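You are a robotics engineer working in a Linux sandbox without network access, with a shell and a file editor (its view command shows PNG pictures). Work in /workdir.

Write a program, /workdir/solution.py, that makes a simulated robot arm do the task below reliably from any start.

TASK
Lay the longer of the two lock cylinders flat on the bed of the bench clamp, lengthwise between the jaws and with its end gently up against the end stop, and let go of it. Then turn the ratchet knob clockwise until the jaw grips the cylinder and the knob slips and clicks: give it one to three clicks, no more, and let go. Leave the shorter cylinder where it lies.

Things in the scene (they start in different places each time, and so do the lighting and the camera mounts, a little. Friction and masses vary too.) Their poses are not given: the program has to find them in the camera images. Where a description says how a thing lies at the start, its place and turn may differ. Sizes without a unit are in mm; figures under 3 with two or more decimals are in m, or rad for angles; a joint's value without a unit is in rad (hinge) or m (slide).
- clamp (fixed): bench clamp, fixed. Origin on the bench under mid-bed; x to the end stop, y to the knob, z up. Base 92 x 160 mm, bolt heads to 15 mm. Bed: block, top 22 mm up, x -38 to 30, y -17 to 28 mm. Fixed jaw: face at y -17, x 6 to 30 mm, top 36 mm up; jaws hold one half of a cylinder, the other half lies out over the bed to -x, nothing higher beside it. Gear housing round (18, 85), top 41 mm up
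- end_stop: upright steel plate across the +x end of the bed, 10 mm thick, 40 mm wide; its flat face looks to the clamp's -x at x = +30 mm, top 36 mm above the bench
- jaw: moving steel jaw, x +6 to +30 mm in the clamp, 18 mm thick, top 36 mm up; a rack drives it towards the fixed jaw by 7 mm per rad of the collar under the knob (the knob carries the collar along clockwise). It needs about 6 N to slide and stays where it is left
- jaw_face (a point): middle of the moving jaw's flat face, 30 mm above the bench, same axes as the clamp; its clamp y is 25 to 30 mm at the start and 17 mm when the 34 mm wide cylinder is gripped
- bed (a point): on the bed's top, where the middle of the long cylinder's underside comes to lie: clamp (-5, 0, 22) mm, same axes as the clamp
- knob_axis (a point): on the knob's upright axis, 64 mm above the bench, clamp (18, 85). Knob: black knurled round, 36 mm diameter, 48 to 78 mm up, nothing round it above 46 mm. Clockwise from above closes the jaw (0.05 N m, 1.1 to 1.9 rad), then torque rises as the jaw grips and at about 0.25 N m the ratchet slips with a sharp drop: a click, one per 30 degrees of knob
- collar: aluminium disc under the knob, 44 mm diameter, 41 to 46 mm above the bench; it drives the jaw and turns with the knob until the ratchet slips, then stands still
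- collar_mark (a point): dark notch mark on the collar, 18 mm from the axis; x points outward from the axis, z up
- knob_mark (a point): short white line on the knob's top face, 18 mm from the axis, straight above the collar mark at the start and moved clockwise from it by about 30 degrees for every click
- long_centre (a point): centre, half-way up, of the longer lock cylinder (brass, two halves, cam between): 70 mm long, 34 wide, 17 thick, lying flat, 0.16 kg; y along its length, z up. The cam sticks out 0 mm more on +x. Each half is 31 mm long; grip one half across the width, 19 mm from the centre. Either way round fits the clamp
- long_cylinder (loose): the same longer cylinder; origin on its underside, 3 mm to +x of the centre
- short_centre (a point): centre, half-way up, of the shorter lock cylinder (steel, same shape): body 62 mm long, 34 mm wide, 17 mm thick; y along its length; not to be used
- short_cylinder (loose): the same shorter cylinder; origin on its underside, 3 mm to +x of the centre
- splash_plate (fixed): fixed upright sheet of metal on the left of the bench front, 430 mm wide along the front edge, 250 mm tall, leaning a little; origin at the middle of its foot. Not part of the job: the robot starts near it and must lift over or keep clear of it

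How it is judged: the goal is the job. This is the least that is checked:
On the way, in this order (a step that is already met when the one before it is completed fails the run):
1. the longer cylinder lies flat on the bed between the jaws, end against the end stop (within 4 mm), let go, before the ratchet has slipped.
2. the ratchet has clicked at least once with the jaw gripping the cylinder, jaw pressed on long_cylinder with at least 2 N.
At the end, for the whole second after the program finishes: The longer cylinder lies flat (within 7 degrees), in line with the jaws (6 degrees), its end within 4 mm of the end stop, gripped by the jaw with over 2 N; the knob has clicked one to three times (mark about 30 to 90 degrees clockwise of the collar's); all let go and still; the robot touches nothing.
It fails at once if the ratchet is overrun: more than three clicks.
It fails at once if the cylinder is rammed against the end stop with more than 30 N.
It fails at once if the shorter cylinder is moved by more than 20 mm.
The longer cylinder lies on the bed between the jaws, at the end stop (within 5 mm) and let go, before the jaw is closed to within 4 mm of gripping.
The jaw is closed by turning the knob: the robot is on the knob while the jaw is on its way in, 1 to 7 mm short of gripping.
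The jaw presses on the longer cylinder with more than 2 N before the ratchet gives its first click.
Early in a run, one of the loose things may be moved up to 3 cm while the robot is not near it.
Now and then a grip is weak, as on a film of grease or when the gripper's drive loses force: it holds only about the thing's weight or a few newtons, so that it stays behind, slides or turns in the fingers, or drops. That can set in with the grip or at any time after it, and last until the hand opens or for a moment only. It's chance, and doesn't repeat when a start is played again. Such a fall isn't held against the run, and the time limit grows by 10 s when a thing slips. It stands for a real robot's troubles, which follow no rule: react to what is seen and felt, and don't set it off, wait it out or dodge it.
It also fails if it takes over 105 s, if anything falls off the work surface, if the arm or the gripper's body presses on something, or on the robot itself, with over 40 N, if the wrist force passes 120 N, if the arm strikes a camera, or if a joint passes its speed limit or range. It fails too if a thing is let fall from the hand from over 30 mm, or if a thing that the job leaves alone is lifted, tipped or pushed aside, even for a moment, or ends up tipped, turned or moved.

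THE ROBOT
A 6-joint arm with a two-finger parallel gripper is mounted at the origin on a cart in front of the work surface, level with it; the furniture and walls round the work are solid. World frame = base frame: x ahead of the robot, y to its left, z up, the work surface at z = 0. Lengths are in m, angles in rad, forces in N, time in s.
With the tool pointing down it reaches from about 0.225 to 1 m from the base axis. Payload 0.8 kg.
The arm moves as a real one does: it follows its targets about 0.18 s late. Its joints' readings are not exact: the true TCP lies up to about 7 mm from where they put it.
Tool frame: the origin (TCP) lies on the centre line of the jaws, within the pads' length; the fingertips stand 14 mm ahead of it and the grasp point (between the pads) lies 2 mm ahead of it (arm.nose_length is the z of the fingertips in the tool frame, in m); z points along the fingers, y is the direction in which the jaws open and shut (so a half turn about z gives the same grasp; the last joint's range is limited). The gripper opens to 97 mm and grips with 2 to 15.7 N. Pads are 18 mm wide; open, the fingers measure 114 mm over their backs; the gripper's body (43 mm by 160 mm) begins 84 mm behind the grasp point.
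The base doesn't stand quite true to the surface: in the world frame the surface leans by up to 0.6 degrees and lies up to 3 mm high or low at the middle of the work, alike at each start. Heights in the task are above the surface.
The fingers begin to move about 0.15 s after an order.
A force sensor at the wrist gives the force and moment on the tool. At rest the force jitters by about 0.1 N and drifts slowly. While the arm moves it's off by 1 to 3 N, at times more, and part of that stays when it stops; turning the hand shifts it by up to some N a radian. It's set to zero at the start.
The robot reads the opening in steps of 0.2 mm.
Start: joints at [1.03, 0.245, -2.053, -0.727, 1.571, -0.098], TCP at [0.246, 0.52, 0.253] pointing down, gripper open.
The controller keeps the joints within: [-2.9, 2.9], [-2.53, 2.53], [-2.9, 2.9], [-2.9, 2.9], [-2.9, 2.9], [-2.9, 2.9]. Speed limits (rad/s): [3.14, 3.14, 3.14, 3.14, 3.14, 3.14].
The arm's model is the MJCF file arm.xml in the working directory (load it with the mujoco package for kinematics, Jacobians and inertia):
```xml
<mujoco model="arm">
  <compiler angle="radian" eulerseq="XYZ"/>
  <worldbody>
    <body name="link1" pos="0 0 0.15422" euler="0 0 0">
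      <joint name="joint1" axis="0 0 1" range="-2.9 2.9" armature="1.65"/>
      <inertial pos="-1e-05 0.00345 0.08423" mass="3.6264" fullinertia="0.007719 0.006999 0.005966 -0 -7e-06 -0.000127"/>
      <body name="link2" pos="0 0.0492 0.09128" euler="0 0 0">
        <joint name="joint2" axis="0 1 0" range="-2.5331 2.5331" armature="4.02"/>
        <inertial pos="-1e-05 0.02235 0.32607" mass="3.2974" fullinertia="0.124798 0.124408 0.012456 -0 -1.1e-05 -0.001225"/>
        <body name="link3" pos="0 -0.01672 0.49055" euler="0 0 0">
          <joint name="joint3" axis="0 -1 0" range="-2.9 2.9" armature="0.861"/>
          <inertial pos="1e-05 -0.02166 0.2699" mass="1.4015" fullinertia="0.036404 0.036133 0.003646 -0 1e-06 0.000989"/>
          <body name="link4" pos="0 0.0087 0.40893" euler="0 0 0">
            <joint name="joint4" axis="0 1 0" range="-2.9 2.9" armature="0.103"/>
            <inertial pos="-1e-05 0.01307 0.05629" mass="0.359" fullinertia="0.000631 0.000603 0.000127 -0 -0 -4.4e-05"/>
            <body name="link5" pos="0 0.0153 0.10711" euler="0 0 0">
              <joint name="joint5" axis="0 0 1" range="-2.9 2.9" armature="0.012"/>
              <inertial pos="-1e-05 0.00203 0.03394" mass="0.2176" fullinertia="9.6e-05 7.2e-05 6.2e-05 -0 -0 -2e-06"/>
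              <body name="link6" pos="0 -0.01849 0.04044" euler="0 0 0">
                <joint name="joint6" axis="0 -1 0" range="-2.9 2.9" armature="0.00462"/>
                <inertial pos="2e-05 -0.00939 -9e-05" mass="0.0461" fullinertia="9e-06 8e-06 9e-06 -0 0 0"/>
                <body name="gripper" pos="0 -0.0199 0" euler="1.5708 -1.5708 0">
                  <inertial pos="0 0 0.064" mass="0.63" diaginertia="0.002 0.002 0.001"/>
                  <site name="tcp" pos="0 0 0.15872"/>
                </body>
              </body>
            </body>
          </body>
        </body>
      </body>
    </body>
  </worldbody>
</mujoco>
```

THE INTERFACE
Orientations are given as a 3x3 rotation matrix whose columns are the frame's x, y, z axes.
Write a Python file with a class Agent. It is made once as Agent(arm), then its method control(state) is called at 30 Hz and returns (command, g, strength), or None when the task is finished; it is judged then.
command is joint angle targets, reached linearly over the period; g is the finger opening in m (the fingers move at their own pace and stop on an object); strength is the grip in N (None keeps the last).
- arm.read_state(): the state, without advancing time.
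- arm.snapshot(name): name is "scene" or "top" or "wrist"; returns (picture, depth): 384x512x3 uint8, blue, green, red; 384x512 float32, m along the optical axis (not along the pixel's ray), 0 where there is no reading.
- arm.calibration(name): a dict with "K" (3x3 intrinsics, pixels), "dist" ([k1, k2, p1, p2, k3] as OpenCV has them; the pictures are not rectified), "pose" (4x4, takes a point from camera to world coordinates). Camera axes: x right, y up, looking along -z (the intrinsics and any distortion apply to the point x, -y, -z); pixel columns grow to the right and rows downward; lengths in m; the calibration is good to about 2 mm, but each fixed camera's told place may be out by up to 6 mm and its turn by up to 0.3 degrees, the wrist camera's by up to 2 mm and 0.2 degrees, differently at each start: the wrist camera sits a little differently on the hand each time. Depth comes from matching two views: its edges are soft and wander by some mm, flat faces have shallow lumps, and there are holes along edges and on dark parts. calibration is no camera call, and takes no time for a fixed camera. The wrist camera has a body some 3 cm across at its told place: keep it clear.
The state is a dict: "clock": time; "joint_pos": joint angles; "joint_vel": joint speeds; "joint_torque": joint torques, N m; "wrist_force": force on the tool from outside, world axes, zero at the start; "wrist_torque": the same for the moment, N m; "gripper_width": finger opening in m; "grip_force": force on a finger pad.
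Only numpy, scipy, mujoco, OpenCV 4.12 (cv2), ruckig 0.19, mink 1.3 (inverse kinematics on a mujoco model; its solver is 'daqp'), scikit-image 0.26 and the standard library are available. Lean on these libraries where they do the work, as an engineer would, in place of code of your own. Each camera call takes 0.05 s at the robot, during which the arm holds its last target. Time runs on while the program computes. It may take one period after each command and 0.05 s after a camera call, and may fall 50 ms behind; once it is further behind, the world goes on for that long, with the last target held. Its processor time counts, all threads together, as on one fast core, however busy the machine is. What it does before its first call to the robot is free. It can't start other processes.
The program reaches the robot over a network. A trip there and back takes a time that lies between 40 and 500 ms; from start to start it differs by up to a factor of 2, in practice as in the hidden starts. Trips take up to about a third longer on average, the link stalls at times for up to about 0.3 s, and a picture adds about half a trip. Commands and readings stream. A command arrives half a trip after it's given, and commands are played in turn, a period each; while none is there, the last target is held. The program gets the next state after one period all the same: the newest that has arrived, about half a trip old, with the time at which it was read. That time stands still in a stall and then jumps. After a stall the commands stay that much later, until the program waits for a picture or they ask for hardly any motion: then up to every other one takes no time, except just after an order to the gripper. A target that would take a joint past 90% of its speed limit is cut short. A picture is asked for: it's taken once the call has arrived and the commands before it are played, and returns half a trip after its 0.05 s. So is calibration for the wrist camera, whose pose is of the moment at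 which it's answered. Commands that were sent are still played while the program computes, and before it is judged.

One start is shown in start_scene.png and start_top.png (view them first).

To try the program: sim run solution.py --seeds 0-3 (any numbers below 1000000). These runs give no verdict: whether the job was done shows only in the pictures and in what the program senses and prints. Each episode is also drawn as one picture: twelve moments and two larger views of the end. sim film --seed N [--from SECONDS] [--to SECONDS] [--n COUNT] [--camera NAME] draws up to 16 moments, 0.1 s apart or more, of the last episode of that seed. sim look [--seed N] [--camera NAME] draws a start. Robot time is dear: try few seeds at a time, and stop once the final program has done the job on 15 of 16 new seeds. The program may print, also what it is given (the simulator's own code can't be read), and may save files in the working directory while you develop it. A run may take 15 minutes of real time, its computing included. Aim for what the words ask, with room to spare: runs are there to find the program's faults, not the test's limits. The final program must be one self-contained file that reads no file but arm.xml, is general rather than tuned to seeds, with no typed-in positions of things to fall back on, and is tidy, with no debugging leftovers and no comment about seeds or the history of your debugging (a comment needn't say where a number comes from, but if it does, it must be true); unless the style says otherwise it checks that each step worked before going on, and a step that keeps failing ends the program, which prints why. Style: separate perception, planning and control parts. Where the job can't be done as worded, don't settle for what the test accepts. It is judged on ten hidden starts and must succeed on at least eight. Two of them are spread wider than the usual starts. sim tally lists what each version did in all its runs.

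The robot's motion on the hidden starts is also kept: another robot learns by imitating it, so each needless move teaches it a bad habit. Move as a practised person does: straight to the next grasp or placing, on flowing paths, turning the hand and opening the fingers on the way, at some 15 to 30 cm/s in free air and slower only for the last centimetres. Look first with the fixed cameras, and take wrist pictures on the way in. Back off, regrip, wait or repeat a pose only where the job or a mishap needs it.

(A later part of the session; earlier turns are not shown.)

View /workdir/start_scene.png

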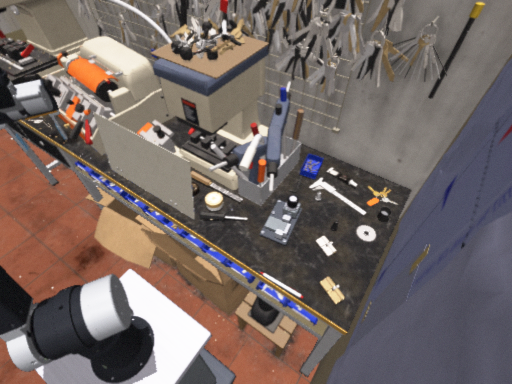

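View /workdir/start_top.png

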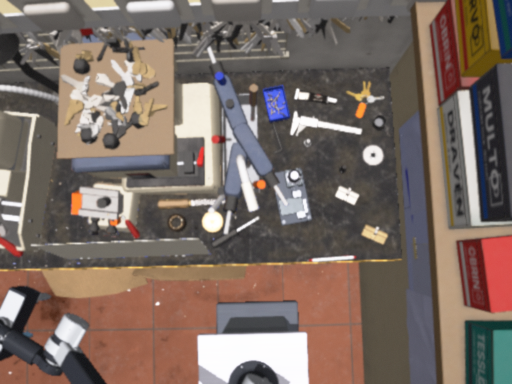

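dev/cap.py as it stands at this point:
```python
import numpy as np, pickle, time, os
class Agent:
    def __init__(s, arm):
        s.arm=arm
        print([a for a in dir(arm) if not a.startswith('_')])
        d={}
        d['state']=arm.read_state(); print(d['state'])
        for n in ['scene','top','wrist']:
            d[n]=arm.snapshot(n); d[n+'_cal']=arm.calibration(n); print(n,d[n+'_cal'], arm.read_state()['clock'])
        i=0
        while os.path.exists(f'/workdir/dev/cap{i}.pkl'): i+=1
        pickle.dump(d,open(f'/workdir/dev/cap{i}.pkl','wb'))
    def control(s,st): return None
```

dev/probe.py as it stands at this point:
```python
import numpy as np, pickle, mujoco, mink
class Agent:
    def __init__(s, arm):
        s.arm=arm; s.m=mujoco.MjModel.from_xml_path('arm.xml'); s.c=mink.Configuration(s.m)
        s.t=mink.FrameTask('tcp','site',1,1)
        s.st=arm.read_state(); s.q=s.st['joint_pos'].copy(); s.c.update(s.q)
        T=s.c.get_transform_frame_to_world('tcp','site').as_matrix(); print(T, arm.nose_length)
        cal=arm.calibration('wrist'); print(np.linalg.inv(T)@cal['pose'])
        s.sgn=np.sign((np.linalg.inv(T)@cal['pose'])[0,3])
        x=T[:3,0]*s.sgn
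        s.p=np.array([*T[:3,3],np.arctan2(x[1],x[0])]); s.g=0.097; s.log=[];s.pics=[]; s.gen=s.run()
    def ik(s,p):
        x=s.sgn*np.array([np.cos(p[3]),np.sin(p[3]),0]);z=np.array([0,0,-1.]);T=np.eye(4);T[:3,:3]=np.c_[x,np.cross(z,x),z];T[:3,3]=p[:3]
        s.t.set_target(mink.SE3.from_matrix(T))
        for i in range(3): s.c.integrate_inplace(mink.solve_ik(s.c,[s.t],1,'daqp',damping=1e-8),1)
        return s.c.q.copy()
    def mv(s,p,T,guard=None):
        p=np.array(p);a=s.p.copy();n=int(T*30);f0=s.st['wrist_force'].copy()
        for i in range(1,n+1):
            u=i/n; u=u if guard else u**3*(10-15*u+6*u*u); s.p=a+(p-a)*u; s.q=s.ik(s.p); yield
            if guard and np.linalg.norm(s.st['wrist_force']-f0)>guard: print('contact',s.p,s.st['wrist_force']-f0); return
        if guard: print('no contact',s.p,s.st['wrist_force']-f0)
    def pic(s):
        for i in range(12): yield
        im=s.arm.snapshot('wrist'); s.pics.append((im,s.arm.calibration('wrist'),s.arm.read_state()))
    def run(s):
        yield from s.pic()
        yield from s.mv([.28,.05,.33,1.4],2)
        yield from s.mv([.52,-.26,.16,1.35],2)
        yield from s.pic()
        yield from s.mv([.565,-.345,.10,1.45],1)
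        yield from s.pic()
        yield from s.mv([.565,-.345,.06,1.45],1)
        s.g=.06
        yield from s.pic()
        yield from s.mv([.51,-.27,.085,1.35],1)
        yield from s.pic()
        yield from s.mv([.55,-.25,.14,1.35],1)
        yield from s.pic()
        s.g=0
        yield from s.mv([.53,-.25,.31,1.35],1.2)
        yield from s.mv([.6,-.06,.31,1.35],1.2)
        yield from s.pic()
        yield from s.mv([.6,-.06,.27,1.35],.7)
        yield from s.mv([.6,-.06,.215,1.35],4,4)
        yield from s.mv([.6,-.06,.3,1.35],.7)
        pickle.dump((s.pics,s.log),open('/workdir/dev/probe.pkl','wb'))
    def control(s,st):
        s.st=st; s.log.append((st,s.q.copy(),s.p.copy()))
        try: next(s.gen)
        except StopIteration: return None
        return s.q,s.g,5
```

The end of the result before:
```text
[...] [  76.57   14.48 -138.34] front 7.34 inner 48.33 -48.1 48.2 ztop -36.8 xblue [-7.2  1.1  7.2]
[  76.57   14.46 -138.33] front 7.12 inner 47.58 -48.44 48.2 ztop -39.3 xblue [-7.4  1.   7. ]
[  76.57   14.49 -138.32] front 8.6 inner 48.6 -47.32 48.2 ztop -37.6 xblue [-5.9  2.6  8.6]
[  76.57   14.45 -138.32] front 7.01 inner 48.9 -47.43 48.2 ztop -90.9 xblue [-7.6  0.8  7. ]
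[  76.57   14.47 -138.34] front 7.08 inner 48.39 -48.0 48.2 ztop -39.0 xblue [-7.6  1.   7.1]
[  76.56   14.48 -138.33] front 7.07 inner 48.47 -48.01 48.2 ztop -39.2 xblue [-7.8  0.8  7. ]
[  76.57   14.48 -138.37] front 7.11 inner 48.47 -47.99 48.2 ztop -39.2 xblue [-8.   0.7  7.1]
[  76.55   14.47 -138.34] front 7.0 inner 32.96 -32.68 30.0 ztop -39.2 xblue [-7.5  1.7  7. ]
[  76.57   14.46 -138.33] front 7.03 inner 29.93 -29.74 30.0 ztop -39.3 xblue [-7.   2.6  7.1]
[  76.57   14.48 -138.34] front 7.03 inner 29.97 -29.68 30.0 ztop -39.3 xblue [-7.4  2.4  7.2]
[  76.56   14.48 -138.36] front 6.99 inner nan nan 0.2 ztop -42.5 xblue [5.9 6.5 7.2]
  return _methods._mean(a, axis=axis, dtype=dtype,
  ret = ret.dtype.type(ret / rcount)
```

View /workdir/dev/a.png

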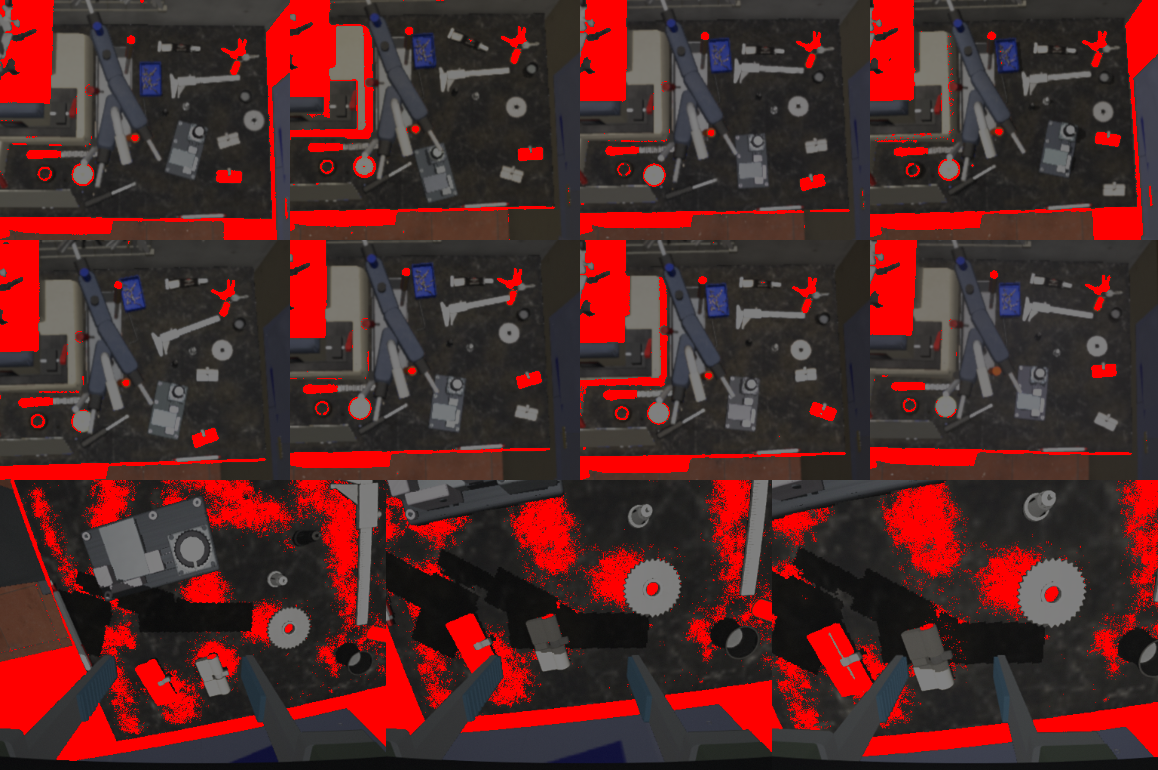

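```bash
cd /workdir; cat > solution.py <<'E'
"""Lay the long lock cylinder in the bench clamp and tighten the ratchet knob by two clicks.

Parts: geometry and part models, perception, planning, control, and the job that joins them.
The tool always points down, so a hand pose is (x, y, z, yaw). Yaw is the heading of the tool's
x axis, which is the side of the hand that carries the wrist camera. Units: m, rad, N, s.
"""
from collections import deque
from dataclasses import dataclass, replace
from itertools import product

import cv2
import mink
import mujoco
import numpy as np
import ruckig
from scipy.interpolate import BSpline
from scipy.optimize import least_squares
from scipy.spatial import cKDTree
from scipy.spatial.transform import Rotation

# ------------------------------------------------------------------------------------------------
# Geometry and part models
# ------------------------------------------------------------------------------------------------
DT = 1 / 30
MM = 1e-3
UP = np.array([0.0, 0.0, 1.0])

# Cylinder frame: origin at its centre, y along the length, x towards the round barrel.
LENGTH, WIDTH, THICK, BLADE_THICK = 70 * MM, 34 * MM, 17 * MM, 10 * MM
GRIP_FROM_CENTRE = 19 * MM

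# Clamp frame: x to the end stop, y to the knob, z up from the bench.
BED_TOP, JAW_TOP, KNOB_TOP = 22 * MM, 36 * MM, 78 * MM
STOP_X = 30 * MM
JAW_START, JAW_GRIPPING, JAW_PER_RAD = 27.5 * MM, 17 * MM, 7 * MM
KNOB_XY = np.array([18 * MM, 85 * MM])
KNOB_RADIUS = 18 * MM
CLICK_ANGLE = np.radians(30)

FINGERTIP = 14 * MM       # tool z of the fingertips
FINGER_FRONT = 7 * MM     # tool x of the finger face that the wrist camera sees
FINGER_THICK = 9 * MM


class JobFailed(Exception):
    """A step cannot be completed; the message says why."""


def wrap(angle):
    return (angle + np.pi) % (2 * np.pi) - np.pi


def heading(vector):
    return np.arctan2(vector[1], vector[0])


def frame(position, rotation):
    matrix = np.eye(4)
    matrix[:3, :3], matrix[:3, 3] = rotation, position
    return matrix


def level_frame(position, yaw):
    return frame(position, Rotation.from_euler("z", yaw).as_matrix())


def tool_frame(pose):
    c, s = np.cos(pose[3]), np.sin(pose[3])
    return frame(pose[:3], [[c, s, 0], [s, -c, 0], [0, 0, -1]])


def to_world(matrix, points):
    return np.asarray(points) @ matrix[:3, :3].T + matrix[:3, 3]


def to_local(matrix, points):
    return (np.asarray(points) - matrix[:3, 3]) @ matrix[:3, :3]


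def nudged(matrix, step):
    """The frame moved by step[:3] and turned by the rotation vector step[3:6], in its own axes."""
    return matrix @ frame(step[:3], Rotation.from_rotvec(step[3:6]).as_matrix())


def raised(pose, height):
    return pose + np.array([0, 0, height, 0])


def solid_distance(*excess):
    """Signed distance to a box-like solid, given how far a point lies beyond each pair of faces."""
    outside = np.sqrt(sum(np.maximum(e, 0) ** 2 for e in excess))
    return outside + np.minimum(np.maximum.reduce(excess), 0)


def cylinder_distance(points):
    """Signed distance to the lock cylinder: a round barrel with a flat blade along one side."""
    x, y, z = points.T
    ends = np.abs(y) - LENGTH / 2
    barrel_x = (WIDTH - THICK) / 2
    barrel = solid_distance(np.hypot(x - barrel_x, z) - THICK / 2, ends)
    blade = solid_distance(np.maximum(x - barrel_x, -WIDTH / 2 - x), ends, np.abs(z) - BLADE_THICK / 2)
    return np.minimum(barrel, blade)


def clamp_blocks(jaw):
    """The clamp's square parts as columns standing on the bench: x from, x to, y from, y to, top."""
    face = jaw / MM
    return MM * np.array([
        [-42, 50, -47, 113, 10],        # base
        [-38, 30, -17, 28, 22],         # bed
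        [6, 30, -35, -17, 36],          # fixed jaw
        [30, 40, -23, 17, 36],          # end stop
        [6, 30, face, face + 18, 36],   # moving jaw
        [5, 31, 28, 60, 22],            # jaw guide
        [12, 24, face + 18, 60, 32],    # rack
        [-7, 43, 60, 110, 41]])         # gear housing


CLAMP_ROUNDS = ((22 * MM, 46 * MM), (KNOB_RADIUS, KNOB_TOP))  # collar and knob: radius, top


def clamp_distance(points, jaw):
    """Signed distance to the clamp and the bench round it."""
    x, y, z = points.T
    x0, x1, y0, y1, top = clamp_blocks(jaw).T[:, :, None]
    blocks = solid_distance(np.maximum(x0 - x, x - x1), np.maximum(y0 - y, y - y1), z - top).min(axis=0)
    radial = np.hypot(x - KNOB_XY[0], y - KNOB_XY[1])
    rounds = [solid_distance(radial - radius, z - top) for radius, top in CLAMP_ROUNDS]
    return np.minimum.reduce([blocks, z, *rounds])


def clamp_height(x, y):
    """Height of the open clamp above the bench."""
    height = np.zeros_like(x)
    for x0, x1, y0, y1, top in clamp_blocks(JAW_START):
        height = np.maximum(height, top * ((x > x0) & (x < x1) & (y > y0) & (y < y1)))
    for radius, top in CLAMP_ROUNDS:
        height = np.maximum(height, top * (np.hypot(x - KNOB_XY[0], y - KNOB_XY[1]) < radius))
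    return height


@dataclass
class Clamp:
    frame: np.ndarray
    jaw: float = JAW_START  # clamp y of the moving jaw's face

    @property
    def yaw(self):
        return heading(self.frame[:3, 0])

    def point(self, x, y, z):
        return to_world(self.frame, [x, y, z])


@dataclass
class Seat:
    """How a cylinder lies in the clamp."""
    gap: float      # from its end to the end stop
    side: float     # clamp y of the half that belongs between the jaws
    lift: float     # of its underside above the bed
    tilt: float
    skew: float

    @classmethod
    def of(cls, cylinder, clamp):
        local = np.linalg.inv(clamp.frame) @ cylinder
        centre, axis = local[:3, 3], local[:3, 1] * np.copysign(1, local[0, 1])
        return cls(gap=STOP_X - (centre + axis * LENGTH / 2)[0],
                   side=(centre + axis * LENGTH / 3)[1],
                   lift=centre[2] - THICK / 2 - BED_TOP,
                   tilt=np.arccos(min(abs(local[2, 2]), 1)),
                   skew=abs(heading(axis)))

    @property
    def good(self):
        return (abs(self.gap) < 2.5 * MM and -3 * MM < self.side < 12 * MM and abs(self.lift) < 2.5 * MM
                and self.tilt < np.radians(6) and self.skew < np.radians(5))

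    def __str__(self):
        return (f"{self.gap / MM:.1f} mm from the stop, {self.side / MM:.1f} mm aside, {self.lift / MM:.1f} mm up, "
                f"tilt {np.degrees(self.tilt):.1f} deg, skew {np.degrees(self.skew):.1f} deg")


# ------------------------------------------------------------------------------------------------
# Perception
# ------------------------------------------------------------------------------------------------
class Camera:
    """Lens model of one camera."""

    def __init__(self, calibration, shape=(384, 512)):
        self.matrix, self.distortion = calibration["K"], np.asarray(calibration["dist"], float)
        pixels = np.dstack(np.meshgrid(np.arange(shape[1]), np.arange(shape[0]))).astype(float)
        flat = cv2.undistortPoints(pixels.reshape(-1, 1, 2), self.matrix, self.distortion).reshape(*shape, 2)
        self.rays = np.dstack([flat[..., 0], -flat[..., 1], -np.ones(shape)])

    def pixels(self, points):
        """Pixel positions of points given in the camera frame."""
        optical = np.ascontiguousarray(points * [1, -1, -1], float)
        return cv2.projectPoints(optical, np.zeros(3), np.zeros(3), self.matrix, self.distortion)[0][:, 0]


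class View:
    """One picture, with a world point for each pixel."""

    def __init__(self, camera, pose, picture, depth):
        self.camera, self.pose, self.picture = camera, pose, picture
        self.points = to_world(pose, camera.rays * depth[..., None])
        self.valid = depth > 0
        kernel = np.ones((3, 3), np.uint8)
        self.relief = cv2.dilate(depth, kernel) - cv2.erode(np.where(self.valid, depth, 9), kernel)
        self.hsv = cv2.cvtColor(picture, cv2.COLOR_BGR2HSV)
        warmth = picture[..., 2].astype(int) - picture[..., 0]
        self.brass = self.valid & (warmth > 30) & (self.hsv[..., 0] >= 12) & (self.hsv[..., 0] <= 35)

    def shift(self, offset):
        self.pose = frame(self.pose[:3, 3] + offset, self.pose[:3, :3])
        self.points += offset

    def heights(self):
        """Height of each pixel above the bench plane, as this view sees it."""
        points = self.points[::4, ::4][self.valid[::4, ::4]]
        points = points[np.abs(points[:, 2]) < 0.025]
        if len(points) < 100:
            return self.points[..., 2]
        design = np.c_[points[:, :2], np.ones(len(points))]
        plane = np.array([0, 0, np.median(points[:, 2])])
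        for band in (8 * MM, 5 * MM, 4 * MM):
            near = np.abs(design @ plane - points[:, 2]) < band
            plane = np.linalg.lstsq(design[near], points[near, 2], rcond=None)[0]
        return self.points[..., 2] - self.points[..., :2] @ plane[:2] - plane[2]

    def brightness(self, points):
        pixels = self.camera.pixels(to_local(self.pose, points)).astype(np.float32)[None]
        grey = cv2.cvtColor(self.picture, cv2.COLOR_BGR2GRAY)
        return cv2.remap(grey, pixels[..., 0], pixels[..., 1], cv2.INTER_LINEAR)[0].astype(float)


def thinned(points, count):
    return points[np.linspace(0, len(points) - 1, min(count, len(points))).astype(int)]


def wrist_camera_error(view, tool, opening):
    """Sideways error of the wrist camera's told place (tool axes), from where it sees the open fingers."""
    x, y, z = to_local(tool, view.points[view.valid]).T
    hue, saturation, _ = view.hsv[view.valid].T
    pad = (hue > 92) & (hue < 112) & (saturation > 60)
    finger = (z > -35 * MM) & (z < 5 * MM) & (np.abs(x) < 16 * MM)
    beyond = np.abs(y) - opening / 2
    front = x[finger & ~pad & (beyond > 3 * MM) & (beyond < 11 * MM) & (x > 2 * MM)]
    faces = [y[finger & pad & (np.abs(x) < 4 * MM) & (side * y > 0)] for side in (1, -1)]
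    if min(len(front), *map(len, faces)) < 20:
        return np.zeros(3)
    error = np.array([np.median(front) - FINGER_FRONT, (np.median(faces[0]) + np.median(faces[1])) / 2, 0])
    return np.clip(error, -3 * MM, 3 * MM)


def standing_things(views, arm_points):
    """Points on everything that stands above the bench, without the robot itself."""
    clouds = []
    for view in views:
        points = view.points[view.valid & (view.relief < 0.04)]
        clouds.append(points[(points[:, 2] > 0.025) & (points[:, 2] < 0.6)
                             & (np.hypot(points[:, 0], points[:, 1]) < 1.1)])
    points = np.vstack(clouds)
    cells = np.floor(points / 0.012).astype(np.int64) @ [1 << 20, 1 << 10, 1]
    _, first, counts = np.unique(cells, return_index=True, return_counts=True)
    points = points[first[counts >= 3]]
    return points[np.isinf(cKDTree(arm_points).query(points, distance_upper_bound=0.12)[0])]


def find_clamp(view, cell=4 * MM):
    """Rough clamp pose: match its height profile, at every turn, against the bench seen from above."""
    heights = view.heights()
    corner, shape = np.array([0.15, -0.7]), (int(0.9 / cell), int(1.4 / cell))
    index = np.floor((view.points[..., :2] - corner) / cell).astype(int)
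    low = view.valid & (heights > -0.02) & (heights < 0.095) & np.all((index >= 0) & (index < shape), axis=-1)
    flat = np.ravel_multi_index(index[low].T, shape)
    count = np.bincount(flat, minlength=shape[0] * shape[1]).reshape(shape)
    total = np.bincount(flat, heights[low], shape[0] * shape[1]).reshape(shape)
    seen, surface = (count > 0).astype(np.float32), (total / np.maximum(count, 1)).astype(np.float32)

    middle, half = np.array([4 * MM, 33 * MM, 0]), 26
    grid = np.stack(np.meshgrid(*[np.arange(-half, half + 1) * cell] * 2, [0], indexing="ij"), axis=-1)[:, :, 0]
    best_gain, best = 0, None
    for yaw in np.radians(np.arange(0, 360, 10)):
        local = to_local(level_frame([0, 0, 0], yaw), grid) + middle
        model = cv2.blur(clamp_height(local[..., 0], local[..., 1]).astype(np.float32), (3, 3))
        window = ((np.abs(local[..., 0] - middle[0]) < 0.056) & (np.abs(local[..., 1] - middle[1]) < 0.09))
        # How much better than bare bench the model explains the cells, less what it leaves unexplained.
        cross = cv2.matchTemplate(surface, model, cv2.TM_CCORR)
        expected = cv2.matchTemplate(seen, model ** 2, cv2.TM_CCORR)
        found = cv2.matchTemplate(surface ** 2, window.astype(np.float32), cv2.TM_CCORR)
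        gain = (found - 3 * (found - 2 * cross + expected)) / np.sum(model ** 2)
        cell_index = np.unravel_index(np.argmax(gain), gain.shape)
        if gain[cell_index] > best_gain:
            centre = [*(corner + (np.array(cell_index) + half + 0.5) * cell), 0]
            best_gain, best = gain[cell_index], level_frame(centre, yaw) @ frame(-middle, np.eye(3))
    if best_gain < 0.1:
        return None
    return Clamp(best)


def fit_clamp(view, guess, ignore=None):
    """Clamp pose and jaw position fitted to a wrist view; None if the view does not bear the fit out."""
    usable = view.valid & ~cv2.dilate(view.brass.astype(np.uint8), np.ones((5, 5), np.uint8)).astype(bool)
    points, stepped = view.points[usable], view.relief[usable] > 2.5 * MM
    local = to_local(guess.frame, points)
    keep = np.all((local > [-0.055, -0.06, -0.012]) & (local < [0.063, 0.126, 0.09]), axis=1)
    points, stepped = points[keep], stepped[keep]
    if ignore is not None:
        keep = ~ignore(points)
        points, stepped = points[keep], stepped[keep]
    if len(points) < 3000:
        return None
    sample = np.vstack([thinned(points[stepped], 900), thinned(points[~stepped], 700)])

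    def misfit(step, cloud):
        return clamp_distance(to_local(nudged(guess.frame, step), cloud), guess.jaw + step[6]) / MM

    step = np.zeros(7)
    for cloud, scale in ((sample[::3], 4.0), (sample, 1.0)):
        step = least_squares(misfit, step, args=(cloud,), loss="cauchy", f_scale=scale, max_nfev=20, ftol=1e-4,
                             x_scale=[MM] * 3 + [0.02] * 3 + [MM]).x
    if np.mean(np.abs(misfit(step, thinned(points, 1500))) < 2.5) < 0.7:
        return None
    return Clamp(nudged(guess.frame, step), guess.jaw + step[6])


def brass_blobs(view, lowest, highest):
    """Point sets of the brass-coloured patches within a band of heights above the bench."""
    heights = view.heights()
    mask = view.brass & (heights > lowest) & (heights < highest)
    joined = cv2.morphologyEx(mask.astype(np.uint8), cv2.MORPH_CLOSE, np.ones((3, 3), np.uint8))
    _, labels, stats, _ = cv2.connectedComponentsWithStats(joined)
    return [view.points[mask & (labels == label)] for label in np.flatnonzero(stats[:, cv2.CC_STAT_AREA] > 100)[1:]]


def find_cylinder(view):
    """Rough frame of the brass cylinder lying on the bench, from a fixed camera."""
    best_error, best = 1.0, None
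    for points in brass_blobs(view, -5 * MM, 0.05):
        outline = (points[:, :2] / MM).astype(np.float32)
        centre, size, angle = cv2.minAreaRect(outline)
        filled = cv2.contourArea(cv2.convexHull(outline)) / max(size[0] * size[1], 1)
        error = np.hypot((max(size) - LENGTH / MM) / 16, (min(size) - WIDTH / MM) / 14)
        if error < best_error and filled > 0.75:
            yaw = np.radians(angle) + (np.pi / 2 if size[0] > size[1] else 0)
            best_error, best = error, level_frame([centre[0] * MM, centre[1] * MM, THICK / 2], yaw)
    return best


def fit_cylinder(view, near, reach):
    """Frame of the brass cylinder in any attitude, within reach of a point, from a wrist view; or None."""
    blobs = [b for b in brass_blobs(view, 3 * MM, 0.2) if np.linalg.norm(np.median(b, axis=0) - near) < reach]
    for blob in sorted(blobs, key=len, reverse=True)[:3]:
        # The cam, a highlight or a finger can split the cylinder into several patches.
        middle = np.median(blob, axis=0)
        points = np.vstack([b for b in blobs if np.linalg.norm(np.median(b, axis=0) - middle) < 0.05])
        cylinder = fit_cylinder_points(thinned(points, 2000), view.pose[:3, 3])
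        if cylinder is not None:
            return cylinder
    return None


def fit_cylinder_points(points, eye):
    middle = np.median(points, axis=0)
    points = points[np.linalg.norm(points - middle, axis=1) < 0.06]
    if len(points) < 250:
        return None
    sample = thinned(points, 350)
    longest, second, least = np.linalg.svd(points - points.mean(axis=0), full_matrices=False)[2]
    centre = points.mean(axis=0) + 4 * MM * (middle - eye) / np.linalg.norm(middle - eye)

    def misfit(step, start):
        return cylinder_distance(to_local(nudged(start, step), sample)) / MM

    fits = []
    for along, across in ((longest, second), (longest, least), (second, longest), (least, longest)):
        for sign in (1, -1):
            start = frame(centre, np.c_[sign * across, along, np.cross(sign * across, along)])
            fit = least_squares(misfit, np.zeros(6), args=(start,), loss="soft_l1", f_scale=0.7, max_nfev=20,
                                ftol=1e-3, x_scale=[MM] * 3 + [0.04] * 3)
            fits.append((np.mean(np.minimum(np.abs(fit.fun), 3)), nudged(start, fit.x)))
        error, cylinder = min(fits, key=lambda item: item[0])
        if error < 0.6:
            break
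    local = to_local(cylinder, points)
    first, last = np.percentile(local[np.abs(cylinder_distance(local)) < 1.5 * MM, 1], [0.5, 99.5]) \
        if error < 1.0 else (0, 0)
    if last - first < LENGTH / 3:
        return None
    if last - first > LENGTH - 5 * MM:
        cylinder = nudged(cylinder, [0, (first + last) / 2, 0, 0, 0, 0])
    return cylinder


def knob_mark_angle(view, clamp):
    """Heading, in the clamp frame, of the white line on the knob; None if it is hidden."""
    angles = np.radians(np.arange(360))
    spokes = np.c_[np.cos(angles), np.sin(angles)]
    rings = [view.brightness(to_world(clamp.frame, np.c_[KNOB_XY + radius * spokes, np.full(360, KNOB_TOP)]))
             for radius in (13.5 * MM, 14.5 * MM, 15.5 * MM)]
    ring = np.min(rings, axis=0)
    ridge = ring - np.maximum(np.roll(ring, 12), np.roll(ring, -12))
    peak = np.argmax(ridge)
    if ridge[peak] < 25:
        return None
    around = np.arange(-8, 9)
    weights = np.maximum(ridge[(peak + around) % 360], 0)
    return np.radians(peak + weights @ around / weights.sum())


# ------------------------------------------------------------------------------------------------
# Planning
# ------------------------------------------------------------------------------------------------
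class Kinematics:
    SHOULDER_OFFSET = 0.0565  # sideways distance from the first joint's axis to the TCP
    WRIST_LIMIT = 2.85

    def __init__(self):
        self.model = mujoco.MjModel.from_xml_path("arm.xml")
        self.solver = mink.Configuration(self.model)
        self.task = mink.FrameTask("tcp", "site", position_cost=1.0, orientation_cost=0.3)
        self.limits = [mink.ConfigurationLimit(self.model)]
        self.data = mujoco.MjData(self.model)

    def tool(self, joints):
        self.data.qpos[:] = joints
        mujoco.mj_kinematics(self.model, self.data)
        return frame(self.data.site_xpos[0], self.data.site_xmat[0].reshape(3, 3))

    def pose(self, joints):
        tool = self.tool(joints)
        middle = joints[0] - joints[5]
        return np.array([*tool[:3, 3], middle + wrap(heading(tool[:3, 0]) - middle)])

    def joints(self, pose, start):
        self.solver.update(start)
        self.task.set_target(mink.SE3.from_matrix(tool_frame(pose)))
        for _ in range(3):
            velocity = mink.solve_ik(self.solver, [self.task], 1.0, "daqp", damping=1e-8, limits=self.limits)
            self.solver.integrate_inplace(velocity, 1.0)
        return self.solver.q.copy()

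    def skeleton(self, joints):
        """Points along the arm's links, from the base to the TCP."""
        tcp = self.tool(joints)[:3, 3]
        corners = np.vstack([self.data.xpos, tcp])
        return np.vstack([np.linspace(a, b, 12) for a, b in zip(corners, corners[1:])])

    def yaw_range(self, position):
        """The hand yaws that the last joint can give with the TCP at a position."""
        middle = heading(position) - np.arcsin(min(self.SHOULDER_OFFSET / np.hypot(*position[:2]), 1))
        return middle - self.WRIST_LIMIT, middle + self.WRIST_LIMIT

    def nearest_yaw(self, position, yaw):
        low, high = self.yaw_range(position)
        middle = (low + high) / 2
        return np.clip(middle + wrap(yaw - middle), low, high)


def spline(controls, count=120):
    """Smooth curve of hand poses that runs from the first control pose to the last."""
    degree = min(3, len(controls) - 1)
    knots = np.r_[[0] * degree, np.linspace(0, 1, len(controls) - degree + 1), [1] * degree]
    return BSpline(knots, np.array(controls), degree)(np.linspace(0, 1, count))


class Planner:
    """Chooses grasps, viewpoints and paths. The clamp, not the world, is the reference for placing."""
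    TIP_CLEARANCE = 3 * MM    # of the fingertips above the cylinder's underside
    CARRY_HEIGHT = 0.088
    LOOK_OPENING, KNOB_OPENING = 0.075, 0.056
    KNOB_GRIP_HEIGHT = 68 * MM
    KNOB_HOVER = 0.042
    # Balls that cover the hand: tool x, y, z and radius. Fingers, body, wrist and, last, the camera.
    HAND = np.array([(0, y, z, 0.016) for y in (-0.04, 0.04) for z in (0, -0.03, -0.06)]
                    + [(0, y, z, 0.026) for y in (-0.06, -0.02, 0.02, 0.06) for z in (-0.103, -0.14)]
                    + [(0, 0, -0.19, 0.04), (0.077, 0.014, -0.138, 0.02)])

    def __init__(self, kinematics, obstacles):
        self.kinematics = kinematics
        self.obstacles = cKDTree(obstacles)
        self.overhead = cKDTree(obstacles[obstacles[:, 2] > 0.1])

    def crowding(self, poses, margin, obstacles):
        """For each hand pose, how deep the obstacles reach into a margin round the hand."""
        centres = np.array([to_world(tool_frame(pose), self.HAND[:, :3]) for pose in poses])
        distance = obstacles.query(centres, distance_upper_bound=margin + 0.04)[0]
        return np.maximum(margin + self.HAND[:, 3] - distance, 0).max(axis=1)

    def hidden(self, pose, targets):
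        """Share of the targets that overhanging things hide from the wrist camera."""
        eye = to_world(tool_frame(pose), self.HAND[-1, :3])
        rays = np.linspace(np.tile(eye, (len(targets), 1)), targets, 25)
        return np.mean(np.isfinite(self.overhead.query(rays, distance_upper_bound=0.015)[0]).any(axis=0))

    def route(self, start, goal):
        """The shortest of a family of bowed paths that keeps the hand clear of the obstacles."""
        span = goal - start
        aside = np.array([-span[1], span[0], 0, 0])
        best_cost, best = np.inf, None
        for bow, rise, early in product((0, -0.08, 0.08, -0.16, 0.16), (0, 0.06, 0.12, 0.18), (0.5, 1)):
            controls = [start, raised(start + span / 3 + early * bow * aside, early * rise),
                        raised(start + span * 0.75 + bow * aside, rise), goal]
            poses = spline(controls, 25)
            steps = np.linalg.norm(np.diff(poses[:, :3], axis=0), axis=1)
            if steps.sum() > best_cost or np.hypot(poses[1:-1, 0], poses[1:-1, 1]).min() < 0.26:
                continue
            cost = steps @ (1 + 100 * self.crowding(poses[1:], 0.03, self.obstacles))
            if cost < best_cost:
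                best_cost, best = cost, controls
        if best is None:
            raise JobFailed("no path to the cylinder")
        return best

    def grasp(self, cylinder, clamp, surroundings=None):
        """Hand pose and opening for one half of the cylinder, the camera on the side of the gripped end."""
        centre, axis = cylinder[:3, 3], cylinder[:3, 1]
        across = np.cross(cylinder[:3, 0] if abs(axis[2]) > 0.7 else np.cross(axis, UP), UP)
        best_cost, best = np.inf, None
        for side, opening in product((1, -1), (0.056, 0.046)):
            outward = side * across
            half = np.sign(axis[2] if abs(axis[2]) > 0.7 else axis @ outward)
            point = centre + half * GRIP_FROM_CENTRE * axis
            yaw = self.kinematics.nearest_yaw(point, heading(outward))
            pose = raised(np.array([*point, yaw]), FINGERTIP + self.TIP_CLEARANCE - THICK / 2)
            cost = (8 * abs(wrap(yaw - heading(outward))) + abs(yaw - self.placing_yaw(clamp))
                    + 100 * self.crowding([pose], 0.005, self.overhead)[0] - 10 * opening)
            if surroundings is not None:
                x, y, z = to_local(tool_frame(pose), surroundings).T
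                under = (np.abs(x) < 11 * MM) & (np.abs(np.abs(y) - (opening + FINGER_THICK) / 2) < 6.5 * MM)
                blocking = z[under & (z < FINGERTIP + 1 * MM)]
                if len(blocking) > 15:
                    lift = FINGERTIP + 1.5 * MM - np.percentile(blocking, 10)
                    pose = raised(pose, min(lift, 9 * MM))
                    cost += 500 * lift
            if cost < best_cost:
                best_cost, best = cost, (pose, opening)
        return best

    def placing_yaw(self, clamp):
        return self.kinematics.nearest_yaw(clamp.frame[:3, 3], clamp.yaw + np.pi)

    def clamp_viewpoint(self, clamp, tries):
        """Pose on the way to the bed from which the camera sees the jaws past the held cylinder."""
        targets = to_world(clamp.frame, MM * np.array(
            [[-30, -15, 22], [-30, 25, 22], [18, -25, 36], [18, 35, 36], [35, 0, 36], [18, 85, 78]]))
        options = []
        for x, y in product((0.05, 0.07, 0.09), (0.004, -0.02)):
            pose = np.array([*clamp.point(x, y, self.CARRY_HEIGHT), self.placing_yaw(clamp)])
            options.append((self.hidden(pose, targets) + 10 * self.crowding([pose], 0.005, self.overhead)[0]
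                            + x + abs(y), pose))
        options.sort(key=lambda option: option[0])
        return options[tries % len(options)][1]

    def placing(self, clamp, held, gap, side):
        """Hand pose that puts the held cylinder on the bed, a gap short of the stop and at clamp y = side."""
        centre, axis = held[:3, 3], held[:3, 1] * np.sign(held[0, 1])
        yaw = self.kinematics.nearest_yaw(clamp.frame[:3, 3], clamp.yaw + np.pi + heading(axis))
        turn = tool_frame([0, 0, 0, yaw])[:3, :3]
        position = clamp.point(STOP_X - gap - LENGTH / 2, side, BED_TOP + THICK / 2) - turn @ centre
        gripped = centre - axis * centre[0] / axis[0]
        position[2] += gripped[2] - centre[2]  # a slight droop levels out on the bed
        return np.array([*position, yaw])

    def knob_grasp(self, clamp, yaw):
        return np.array([*clamp.point(*KNOB_XY, self.KNOB_GRIP_HEIGHT), yaw])

    def knob_yaws(self, clamp, turn, yaw_now):
        """Hand yaws from which the knob can be turned in one stroke, the clearest first."""
        targets = to_world(clamp.frame, MM * np.array(
            [[-35, 0, 39], [-5, 0, 39], [28, 0, 39], [18, 35, 36], [5, 85, 78], [31, 85, 78], [18, 98, 78]]))
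        low, high = self.kinematics.yaw_range(clamp.point(*KNOB_XY, 0))

        def cost(yaw):
            grasp = self.knob_grasp(clamp, yaw)
            hover = raised(grasp, self.KNOB_HOVER)
            sweep = [hover] + [grasp - [0, 0, 0, angle] for angle in np.linspace(0, turn, 12)]
            return (3 * self.hidden(hover, targets) + 4 * self.crowding(sweep, 0.01, self.overhead).sum()
                    + 0.1 * abs(yaw - yaw_now))

        return sorted(np.arange(low + turn, min(high, self.placing_yaw(clamp) + 0.1), 0.2), key=cost)


# ------------------------------------------------------------------------------------------------
# Control
# ------------------------------------------------------------------------------------------------
class Robot:
    """Motion and sensing primitives. The generators among them yield once per control period."""
    SPEED, ACCELERATION, JERK = 0.28, 0.7, 3.5
    METRES_PER_RAD = 0.17  # weight of yaw in the length of a path
    FULL_GRIP = 15.7

    def __init__(self, arm):
        self.arm = arm
        self.kinematics = Kinematics()
        calibration = arm.calibration("wrist")
        self.state = arm.read_state()
        self.recent = deque([self.state], maxlen=8)
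        self.fresh = True
        self.joints = np.array(self.state["joint_pos"])
        self.pose = self.kinematics.pose(self.joints)
        self.opening, self.strength = self.state["gripper_width"], self.FULL_GRIP
        self.wrist_camera = Camera(calibration)
        self.wrist_mount = np.linalg.inv(self.tool) @ calibration["pose"]
        self.mount_checked = False

    def sense(self, state):
        self.fresh = state["clock"] > self.state["clock"]
        self.state = state
        if self.fresh:
            self.recent.append(state)

    @property
    def tool(self):
        return self.kinematics.tool(self.state["joint_pos"])

    @property
    def measured_pose(self):
        return self.kinematics.pose(self.state["joint_pos"])

    @property
    def width(self):
        return self.state["gripper_width"]

    def mean(self, name, count):
        return np.mean([state[name] for state in self.recent][-count:], axis=0)

    def aim(self, pose):
        self.pose = np.array(pose)
        self.joints = self.kinematics.joints(self.pose, self.joints)

    def wait(self, seconds):
        for _ in range(round(seconds / DT)):
            yield

    def fixed_view(self, name):
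        calibration = self.arm.calibration(name)
        return View(Camera(calibration), calibration["pose"], *self.arm.snapshot(name))

    def wrist_view(self):
        yield from self.wait(0.2)
        picture, depth = self.arm.snapshot("wrist")
        self.sense(self.arm.read_state())
        tool = self.tool
        view = View(self.wrist_camera, tool @ self.wrist_mount, picture, depth)
        if not self.mount_checked:
            error = wrist_camera_error(view, tool, self.width)
            self.wrist_mount[:3, 3] -= error
            view.shift(-tool[:3, :3] @ error)
            self.mount_checked = True
        return view

    def follow(self, controls, speed=SPEED, end_speed=0.0, abort=None):
        """Move along the spline from the present pose through the control poses; False if abort() stops it."""
        poses = spline([self.pose, *controls])
        steps = np.linalg.norm(np.diff(poses, axis=0) * [1, 1, 1, self.METRES_PER_RAD], axis=1)
        lengths = np.r_[0, np.cumsum(steps)]
        generator, wish, now = ruckig.Ruckig(1, DT), ruckig.InputParameter(1), ruckig.OutputParameter(1)
        wish.target_position, wish.target_velocity = [lengths[-1]], [end_speed]
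        wish.max_velocity, wish.max_acceleration, wish.max_jerk = [speed], [self.ACCELERATION], [self.JERK]
        completed, result = True, ruckig.Result.Working
        while result == ruckig.Result.Working:
            if completed and abort is not None and abort():
                completed = False
                wish.control_interface, wish.target_velocity = ruckig.ControlInterface.Velocity, [0.0]
            result = generator.update(wish, now)
            now.pass_to_input(wish)
            self.aim([np.interp(now.new_position[0], lengths, column) for column in poses.T])
            yield
        return completed

    def feel(self, direction, reach, speed, force, rest):
        """Creep until the reading `rest` changes by `force` against the motion; the measured pose there, or None."""
        step = np.append(direction, 0) * speed * DT
        remaining, patience = round(reach / (speed * DT)), 10
        while patience:
            if (rest - self.mean("wrist_force", 2)) @ direction > force:
                return self.measured_pose
            if self.fresh and remaining:
                self.aim(self.pose + step)
                remaining -= 1
            elif self.fresh:
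                patience -= 1
            yield
        return None

    def close_on(self, size):
        """Close the fingers; True if they come to rest on something of about this size."""
        self.opening = 0.0
        for _ in range(round(2.5 / DT)):
            yield
            widths = [state["gripper_width"] for state in self.recent][-3:]
            if self.width < size - 8 * MM:
                return False
            if np.ptp(widths) < 0.3 * MM and self.state["grip_force"] > 0.6 * self.strength:
                break
        return abs(self.width - size) < 6 * MM

    def release(self, opening):
        """Open the fingers, and wait until they are seen to let go."""
        held_at, self.opening = self.width, opening
        for _ in range(round(1.5 / DT)):
            yield
            if self.width > min(held_at + 3 * MM, opening - 2 * MM):
                return
        raise JobFailed("the fingers do not open")


# ------------------------------------------------------------------------------------------------
# The job
# ------------------------------------------------------------------------------------------------
class Job:
    def __init__(self, robot):
        self.robot = robot
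        self.planner = self.clamp = self.free_spot = None

    def say(self, text):
        print(f"{self.robot.state['clock']:5.1f} s: {text}")

    def run(self):
        robot = self.robot
        cylinder = self.survey()
        grasp, _ = self.planner.grasp(cylinder, self.clamp)
        robot.opening = Planner.LOOK_OPENING
        yield from robot.follow(self.planner.route(robot.pose, raised(grasp, 0.08))[1:])
        view = yield from robot.wrist_view()
        cylinder = fit_cylinder(view, cylinder[:3, 3], 0.08)
        yield from self.pick(cylinder, view)
        held = yield from self.carry()
        yield from self.place(held)
        view, cylinder = yield from self.inspect()
        yield from self.tighten(view)

    def survey(self):
        robot = self.robot
        top, scene = robot.fixed_view("top"), robot.fixed_view("scene")
        self.clamp, cylinder = find_clamp(top), find_cylinder(top)
        if self.clamp is None or cylinder is None:
            raise JobFailed("cannot see the " + ("clamp" if self.clamp is None else "brass cylinder"))
        self.planner = Planner(robot.kinematics,
                               standing_things([top, scene], robot.kinematics.skeleton(robot.joints)))
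        return cylinder

    def dropped(self):
        return self.robot.width < WIDTH - 7 * MM

    def pick(self, cylinder, view):
        robot = self.robot
        points = view.points[view.valid & (view.relief < 5 * MM)]
        points = points[np.linalg.norm(points - cylinder[:3, 3], axis=1) < 0.075]
        points = points[(cylinder_distance(to_local(cylinder, points)) > 3 * MM)
                        & (to_local(robot.tool, points)[:, 2] > FINGERTIP + 5 * MM)]
        grasp, robot.opening = self.planner.grasp(cylinder, self.clamp, points)
        yield from robot.follow([raised(grasp, 0.06), raised(grasp, 0.035), grasp])
        return (yield from robot.close_on(WIDTH))

    def carry(self):
        robot = self.robot
        goal = self.planner.clamp_viewpoint(self.clamp, 0)
        above = np.array([*robot.pose[:2], goal[2], robot.pose[3]])
        yield from robot.follow([raised(above, -0.025), raised(above, 0.005), goal], abort=self.dropped)
        view = yield from robot.wrist_view()
        tool = robot.tool
        cylinder = fit_cylinder(view, tool[:3, 3], 0.06)
        self.clamp = fit_clamp(view, self.clamp, lambda points: self.on_hand(points, cylinder))
        self.say(f"clamp {self.clamp.frame[:3, 3].round(4)} {np.degrees(self.clamp.yaw):.1f} jaw {self.clamp.jaw:.4f}")
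        return np.linalg.inv(tool) @ cylinder

    def on_hand(self, points, cylinder):
        x, y, z = to_local(self.robot.tool, points).T
        fingers = (np.abs(x) < 0.02) & (np.abs(y) < self.robot.width / 2 + 0.02) & (z < FINGERTIP + 8 * MM)
        return fingers if cylinder is None else fingers | (cylinder_distance(to_local(cylinder, points)) < 4 * MM)

    def place(self, held):
        robot, clamp = self.robot, self.clamp
        self.say(f"held {held.round(4)}")
        yield
        rest = robot.mean("wrist_force", 2)
        landing = self.planner.placing(clamp, held, 3.5 * MM, 3.5 * MM)
        yield from robot.follow([raised(landing, 0.06), raised(landing, 0.035), raised(landing, 0.02), raised(landing, 2 * MM)],
                                speed=0.18, end_speed=0.006, abort=self.dropped)
        touch = yield from robot.feel(-UP, 5 * MM, 0.006, 2.5, rest)
        self.say(f"bed {None if touch is None else (touch - landing).round(4)}")
        seated = self.planner.placing(clamp, held, 0, 2 * MM)
        seated[2] = (landing if touch is None else touch)[2] + 0.2 * MM
        to_stop = clamp.frame[:3, 0]
        yield from robot.follow([seated - np.append(to_stop, 0) * 1.5 * MM], speed=0.02, end_speed=0.004)
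        touch = yield from robot.feel(to_stop, 4.5 * MM, 0.004, 3.0, rest)
        self.say(f"stop {None if touch is None else (touch - seated).round(4)}")
        if touch is not None:
            robot.aim([*touch[:2], *seated[2:]])
        yield from robot.release(Planner.KNOB_OPENING)

    def inspect(self):
        robot = self.robot
        turn = (self.clamp.jaw - JAW_GRIPPING) / JAW_PER_RAD + 4 * CLICK_ANGLE
        yaw = self.planner.knob_yaws(self.clamp, turn, robot.pose[3])[0]
        hover = raised(self.planner.knob_grasp(self.clamp, yaw), Planner.KNOB_HOVER)
        above = np.array([*robot.pose[:2], hover[2], robot.pose[3]])
        yield from robot.follow([raised(above, -0.03), raised(above, 0.01), hover])
        view = yield from robot.wrist_view()
        cylinder = fit_cylinder(view, self.clamp.point(0, 0, JAW_TOP), 0.1)
        self.clamp = fit_clamp(view, self.clamp, lambda points: self.on_hand(points, cylinder))
        self.say(f"clamp {self.clamp.frame[:3, 3].round(4)} {np.degrees(self.clamp.yaw):.1f} jaw {self.clamp.jaw:.4f}")
        self.say(f"{Seat.of(cylinder, self.clamp)} mark {knob_mark_angle(view, self.clamp)} yaw {yaw}")
        return view, cylinder

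    def tighten(self, view):
        robot = self.robot
        grasp = self.planner.knob_grasp(self.clamp, robot.pose[3])
        yield from robot.follow([raised(grasp, 0.025), grasp])
        yield from robot.close_on(2 * KNOB_RADIUS)
        self.say("turning")
        turn = (self.clamp.jaw - JAW_GRIPPING) / JAW_PER_RAD + 1.25
        yield from robot.follow([grasp - [0, 0, 0, turn]], speed=0.17 * 0.7)
        yield from robot.wait(0.6)
        yield from robot.release(Planner.KNOB_OPENING)
        yield from robot.follow([raised(robot.pose, Planner.KNOB_HOVER)])
        view = yield from robot.wrist_view()
        cylinder = fit_cylinder(view, self.clamp.point(0, 0, JAW_TOP), 0.1)
        self.clamp = fit_clamp(view, replace(self.clamp, jaw=JAW_GRIPPING), lambda points: self.on_hand(points, cylinder))
        self.say(f"clamp {self.clamp.frame[:3, 3].round(4)} {np.degrees(self.clamp.yaw):.1f} jaw {self.clamp.jaw:.4f}")
        self.say(f"{Seat.of(cylinder, self.clamp)} mark {knob_mark_angle(view, self.clamp)}")


class Agent:
    def __init__(self, arm):
        cv2.setNumThreads(1)
        self.robot = Robot(arm)
        self.steps = Job(self.robot).run()

    def control(self, state):
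        self.robot.sense(state)
        try:
            next(self.steps)
        except StopIteration:
            return None
        except JobFailed as failure:
            print(f"stopped: {failure}")
            return None
        return self.robot.joints, self.robot.opening, self.robot.strength
E
cat > dev/t1.py <<'E'
import sys,os,time,pickle; os.chdir('/workdir'); sys.path.insert(0,'/workdir')
from solution import *
np.set_printoptions(suppress=True,precision=4,linewidth=150)
K=Kinematics()
for i in range(8):
    d=pickle.load(open(f'dev/cap{i}.pkl','rb'));t=time.time()
    V=[View(Camera(d[n+'_cal']),d[n+'_cal']['pose'],*d[n]) for n in ('top','scene')];t1=time.time()
    c=find_clamp(V[0]);t2=time.time();y=find_cylinder(V[0]);t3=time.time()
    P=Planner(K,standing_things(V,K.skeleton(d['state']['joint_pos'])));t4=time.time()
    g,_=P.grasp(y,c);r=P.route(K.pose(d['state']['joint_pos']),raised(g,.08));t5=time.time()
    print(i,c.frame[:3,3],round(np.degrees(c.yaw)),g,np.diff([t,t1,t2,t3,t4,t5]).round(2),P.obstacles.n)
    print('   ',r[1],r[2],P.crowding(spline(r,25),.03,P.obstacles).max().round(3),P.crowding([g],.03,P.overhead).round(3),np.array(P.knob_yaws(c,3.7,1.57)[:3]),to_local(c.frame,P.clamp_viewpoint(c,0)[:3]))
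pics,log=pickle.load(open('dev/probe.pkl','rb'))
d=pickle.load(open(f'dev/cap2.pkl','rb'));c0=find_clamp(View(Camera(d['top_cal']),d['top_cal']['pose'],*d['top']))
for im,cal,st in pics[1:6]:
    cam=Camera(cal);t=time.time();v=View(cam,cal['pose'],*im);t1=time.time();c=fit_clamp(v,c0);t2=time.time();y=fit_cylinder(v,[.45,-.35,0.01],.08);t3=time.time()
    print(c and (c.frame[:3,3],np.degrees(c.yaw).round(2),c.frame[:2,2],round(c.jaw,4),knob_mark_angle(v,c)),None if y is None else (y[:3,3],y[:3,1],y[:3,2]),np.diff([t,t1,t2,t3]).round(2))
E
python dev/t1.py
```

```text
0 [ 0.5304 -0.183   0.    ] -110 [ 0.4803 -0.3041  0.017   1.5724] [1.38 0.47 0.02 0.33 0.04] 13876
    [0.2583 0.226  0.2002 1.2762] [ 0.3559 -0.117   0.1357  1.4613] 0.0 [0.] [1.2002 1.0002 0.8002] [0.05  0.004 0.088]
1 [ 0.4236 -0.1055  0.    ] -70 [ 0.5036 -0.358   0.017   1.6135] [1.13 0.27 0.01 0.04 0.02] 13646
    [0.2618 0.2062 0.2002 1.2898] [ 0.3691 -0.1593  0.1357  1.4922] 0.0 [0.] [0.5595 0.7595 0.9595] [0.05  0.004 0.088]
2 [ 0.471 -0.166  0.   ] -90 [ 0.4324 -0.3299  0.017   1.8126] [0.07 0.17 0.01 0.07 0.02] 12138
    [0.3082 0.2361 0.2302 1.3562] [ 0.3858 -0.1177  0.1957  1.6414] 0.0 [0.] [1.4338 1.6338 1.2338] [0.05  0.004 0.088]
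3 [ 0.5042 -0.2123  0.    ] -100 [ 0.5677 -0.3515  0.017   1.4155] [0.22 0.29 0.02 0.06 0.02] 12907
    [0.2837 0.2032 0.2602 1.2238] [ 0.4176 -0.1595  0.1957  1.3436] 0.0 [0.] [1.3643 1.1643 0.9643] [0.05  0.004 0.088]
4 [ 0.4642 -0.1563  0.    ] -100 [ 0.409  -0.2512  0.017   1.894 ] [0.09 0.27 0.01 0.07 0.01] 13041
    [0.2696 0.2558 0.2002 1.3834] [ 0.3066 -0.0716  0.1357  1.7025] 0.0 [0.] [1.4182 1.2182 1.0182] [0.05  0.004 0.088]
5 [ 0.4642 -0.1403  0.    ] -100 [ 0.5567 -0.3765  0.017   1.8342] [0.08 0.22 0.01 0.06 0.03] 13343
    [0.278  0.1957 0.2602 1.3634] [ 0.4074 -0.1774  0.1957  1.6576] 0.0 [0.] [1.2438 1.0438 0.8438] [0.05  0.004 0.088]
6 [ 0.4722 -0.1363  0.    ] -100 [ 0.4833 -0.3698  0.017   1.2265] [0.09 0.23 0.01 0.05 0.02] 12613
    [0.2896 0.2133 0.2002 1.1609] [ 0.3529 -0.1665  0.1357  1.2019] 0.0 [0.] [1.2557 1.0557 0.8557] [0.05  0.004 0.088]
7 [ 0.495 -0.15   0.   ] -90 [ 0.599  -0.3473  0.017   1.6853] [0.08 0.24 0.01 0.06 0.05] 12286
    [0.2945 0.2021 0.2302 1.3137] [ 0.3722 -0.1872  0.1957  1.546 ] 0.0 [0.] [1.4744 1.2744 1.0744] [0.05  0.004 0.088]
(array([ 0.4616, -0.1634, -0.0032]), np.float64(-87.71), array([ 0.0154, -0.0011]), np.float64(0.0292), np.float64(6.234672383148561)) (array([ 0.451 , -0.3509,  0.0044]), array([-0.2287,  0.9735,  0.0062]), array([-0.1438, -0.0401,  0.9888])) [0.01 0.12 0.05]
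(array([ 0.4616, -0.163 , -0.0022]), np.float64(-87.21), array([ 0.0152, -0.0085]), np.float64(0.0272), None) (array([ 0.4512, -0.3506,  0.0047]), array([-0.2162,  0.9763,  0.0115]), array([-0.1326, -0.0411,  0.9903])) [0.1  0.12 0.05]
(array([ 0.462 , -0.1626, -0.0012]), np.float64(-87.21), array([ 0.0157, -0.0165]), np.float64(0.0275), None) (array([ 0.4515, -0.3499,  0.0053]), array([-0.2152,  0.9765,  0.0074]), array([-0.1285, -0.0358,  0.9911])) [0.01 0.14 0.06]
(array([ 0.4619, -0.1628, -0.0021]), np.float64(-87.39), array([ 0.0144, -0.0016]), np.float64(0.0295), np.float64(-0.042208754968991236)) (array([ 0.4513, -0.3496,  0.0055]), array([-0.2182,  0.9759,  0.0023]), array([-0.135 , -0.0325,  0.9903])) [0.02 0.16 0.05]
(array([ 0.462 , -0.1631, -0.0023]), np.float64(-87.68), array([0.0147, 0.0004]), np.float64(0.0293), np.float64(6.217054164113042)) (array([ 0.4512, -0.3563,  0.0049]), array([ 0.1998, -0.9798, -0.0126]), array([-0.4094, -0.0952,  0.9074])) [0.02 0.14 0.35]
```

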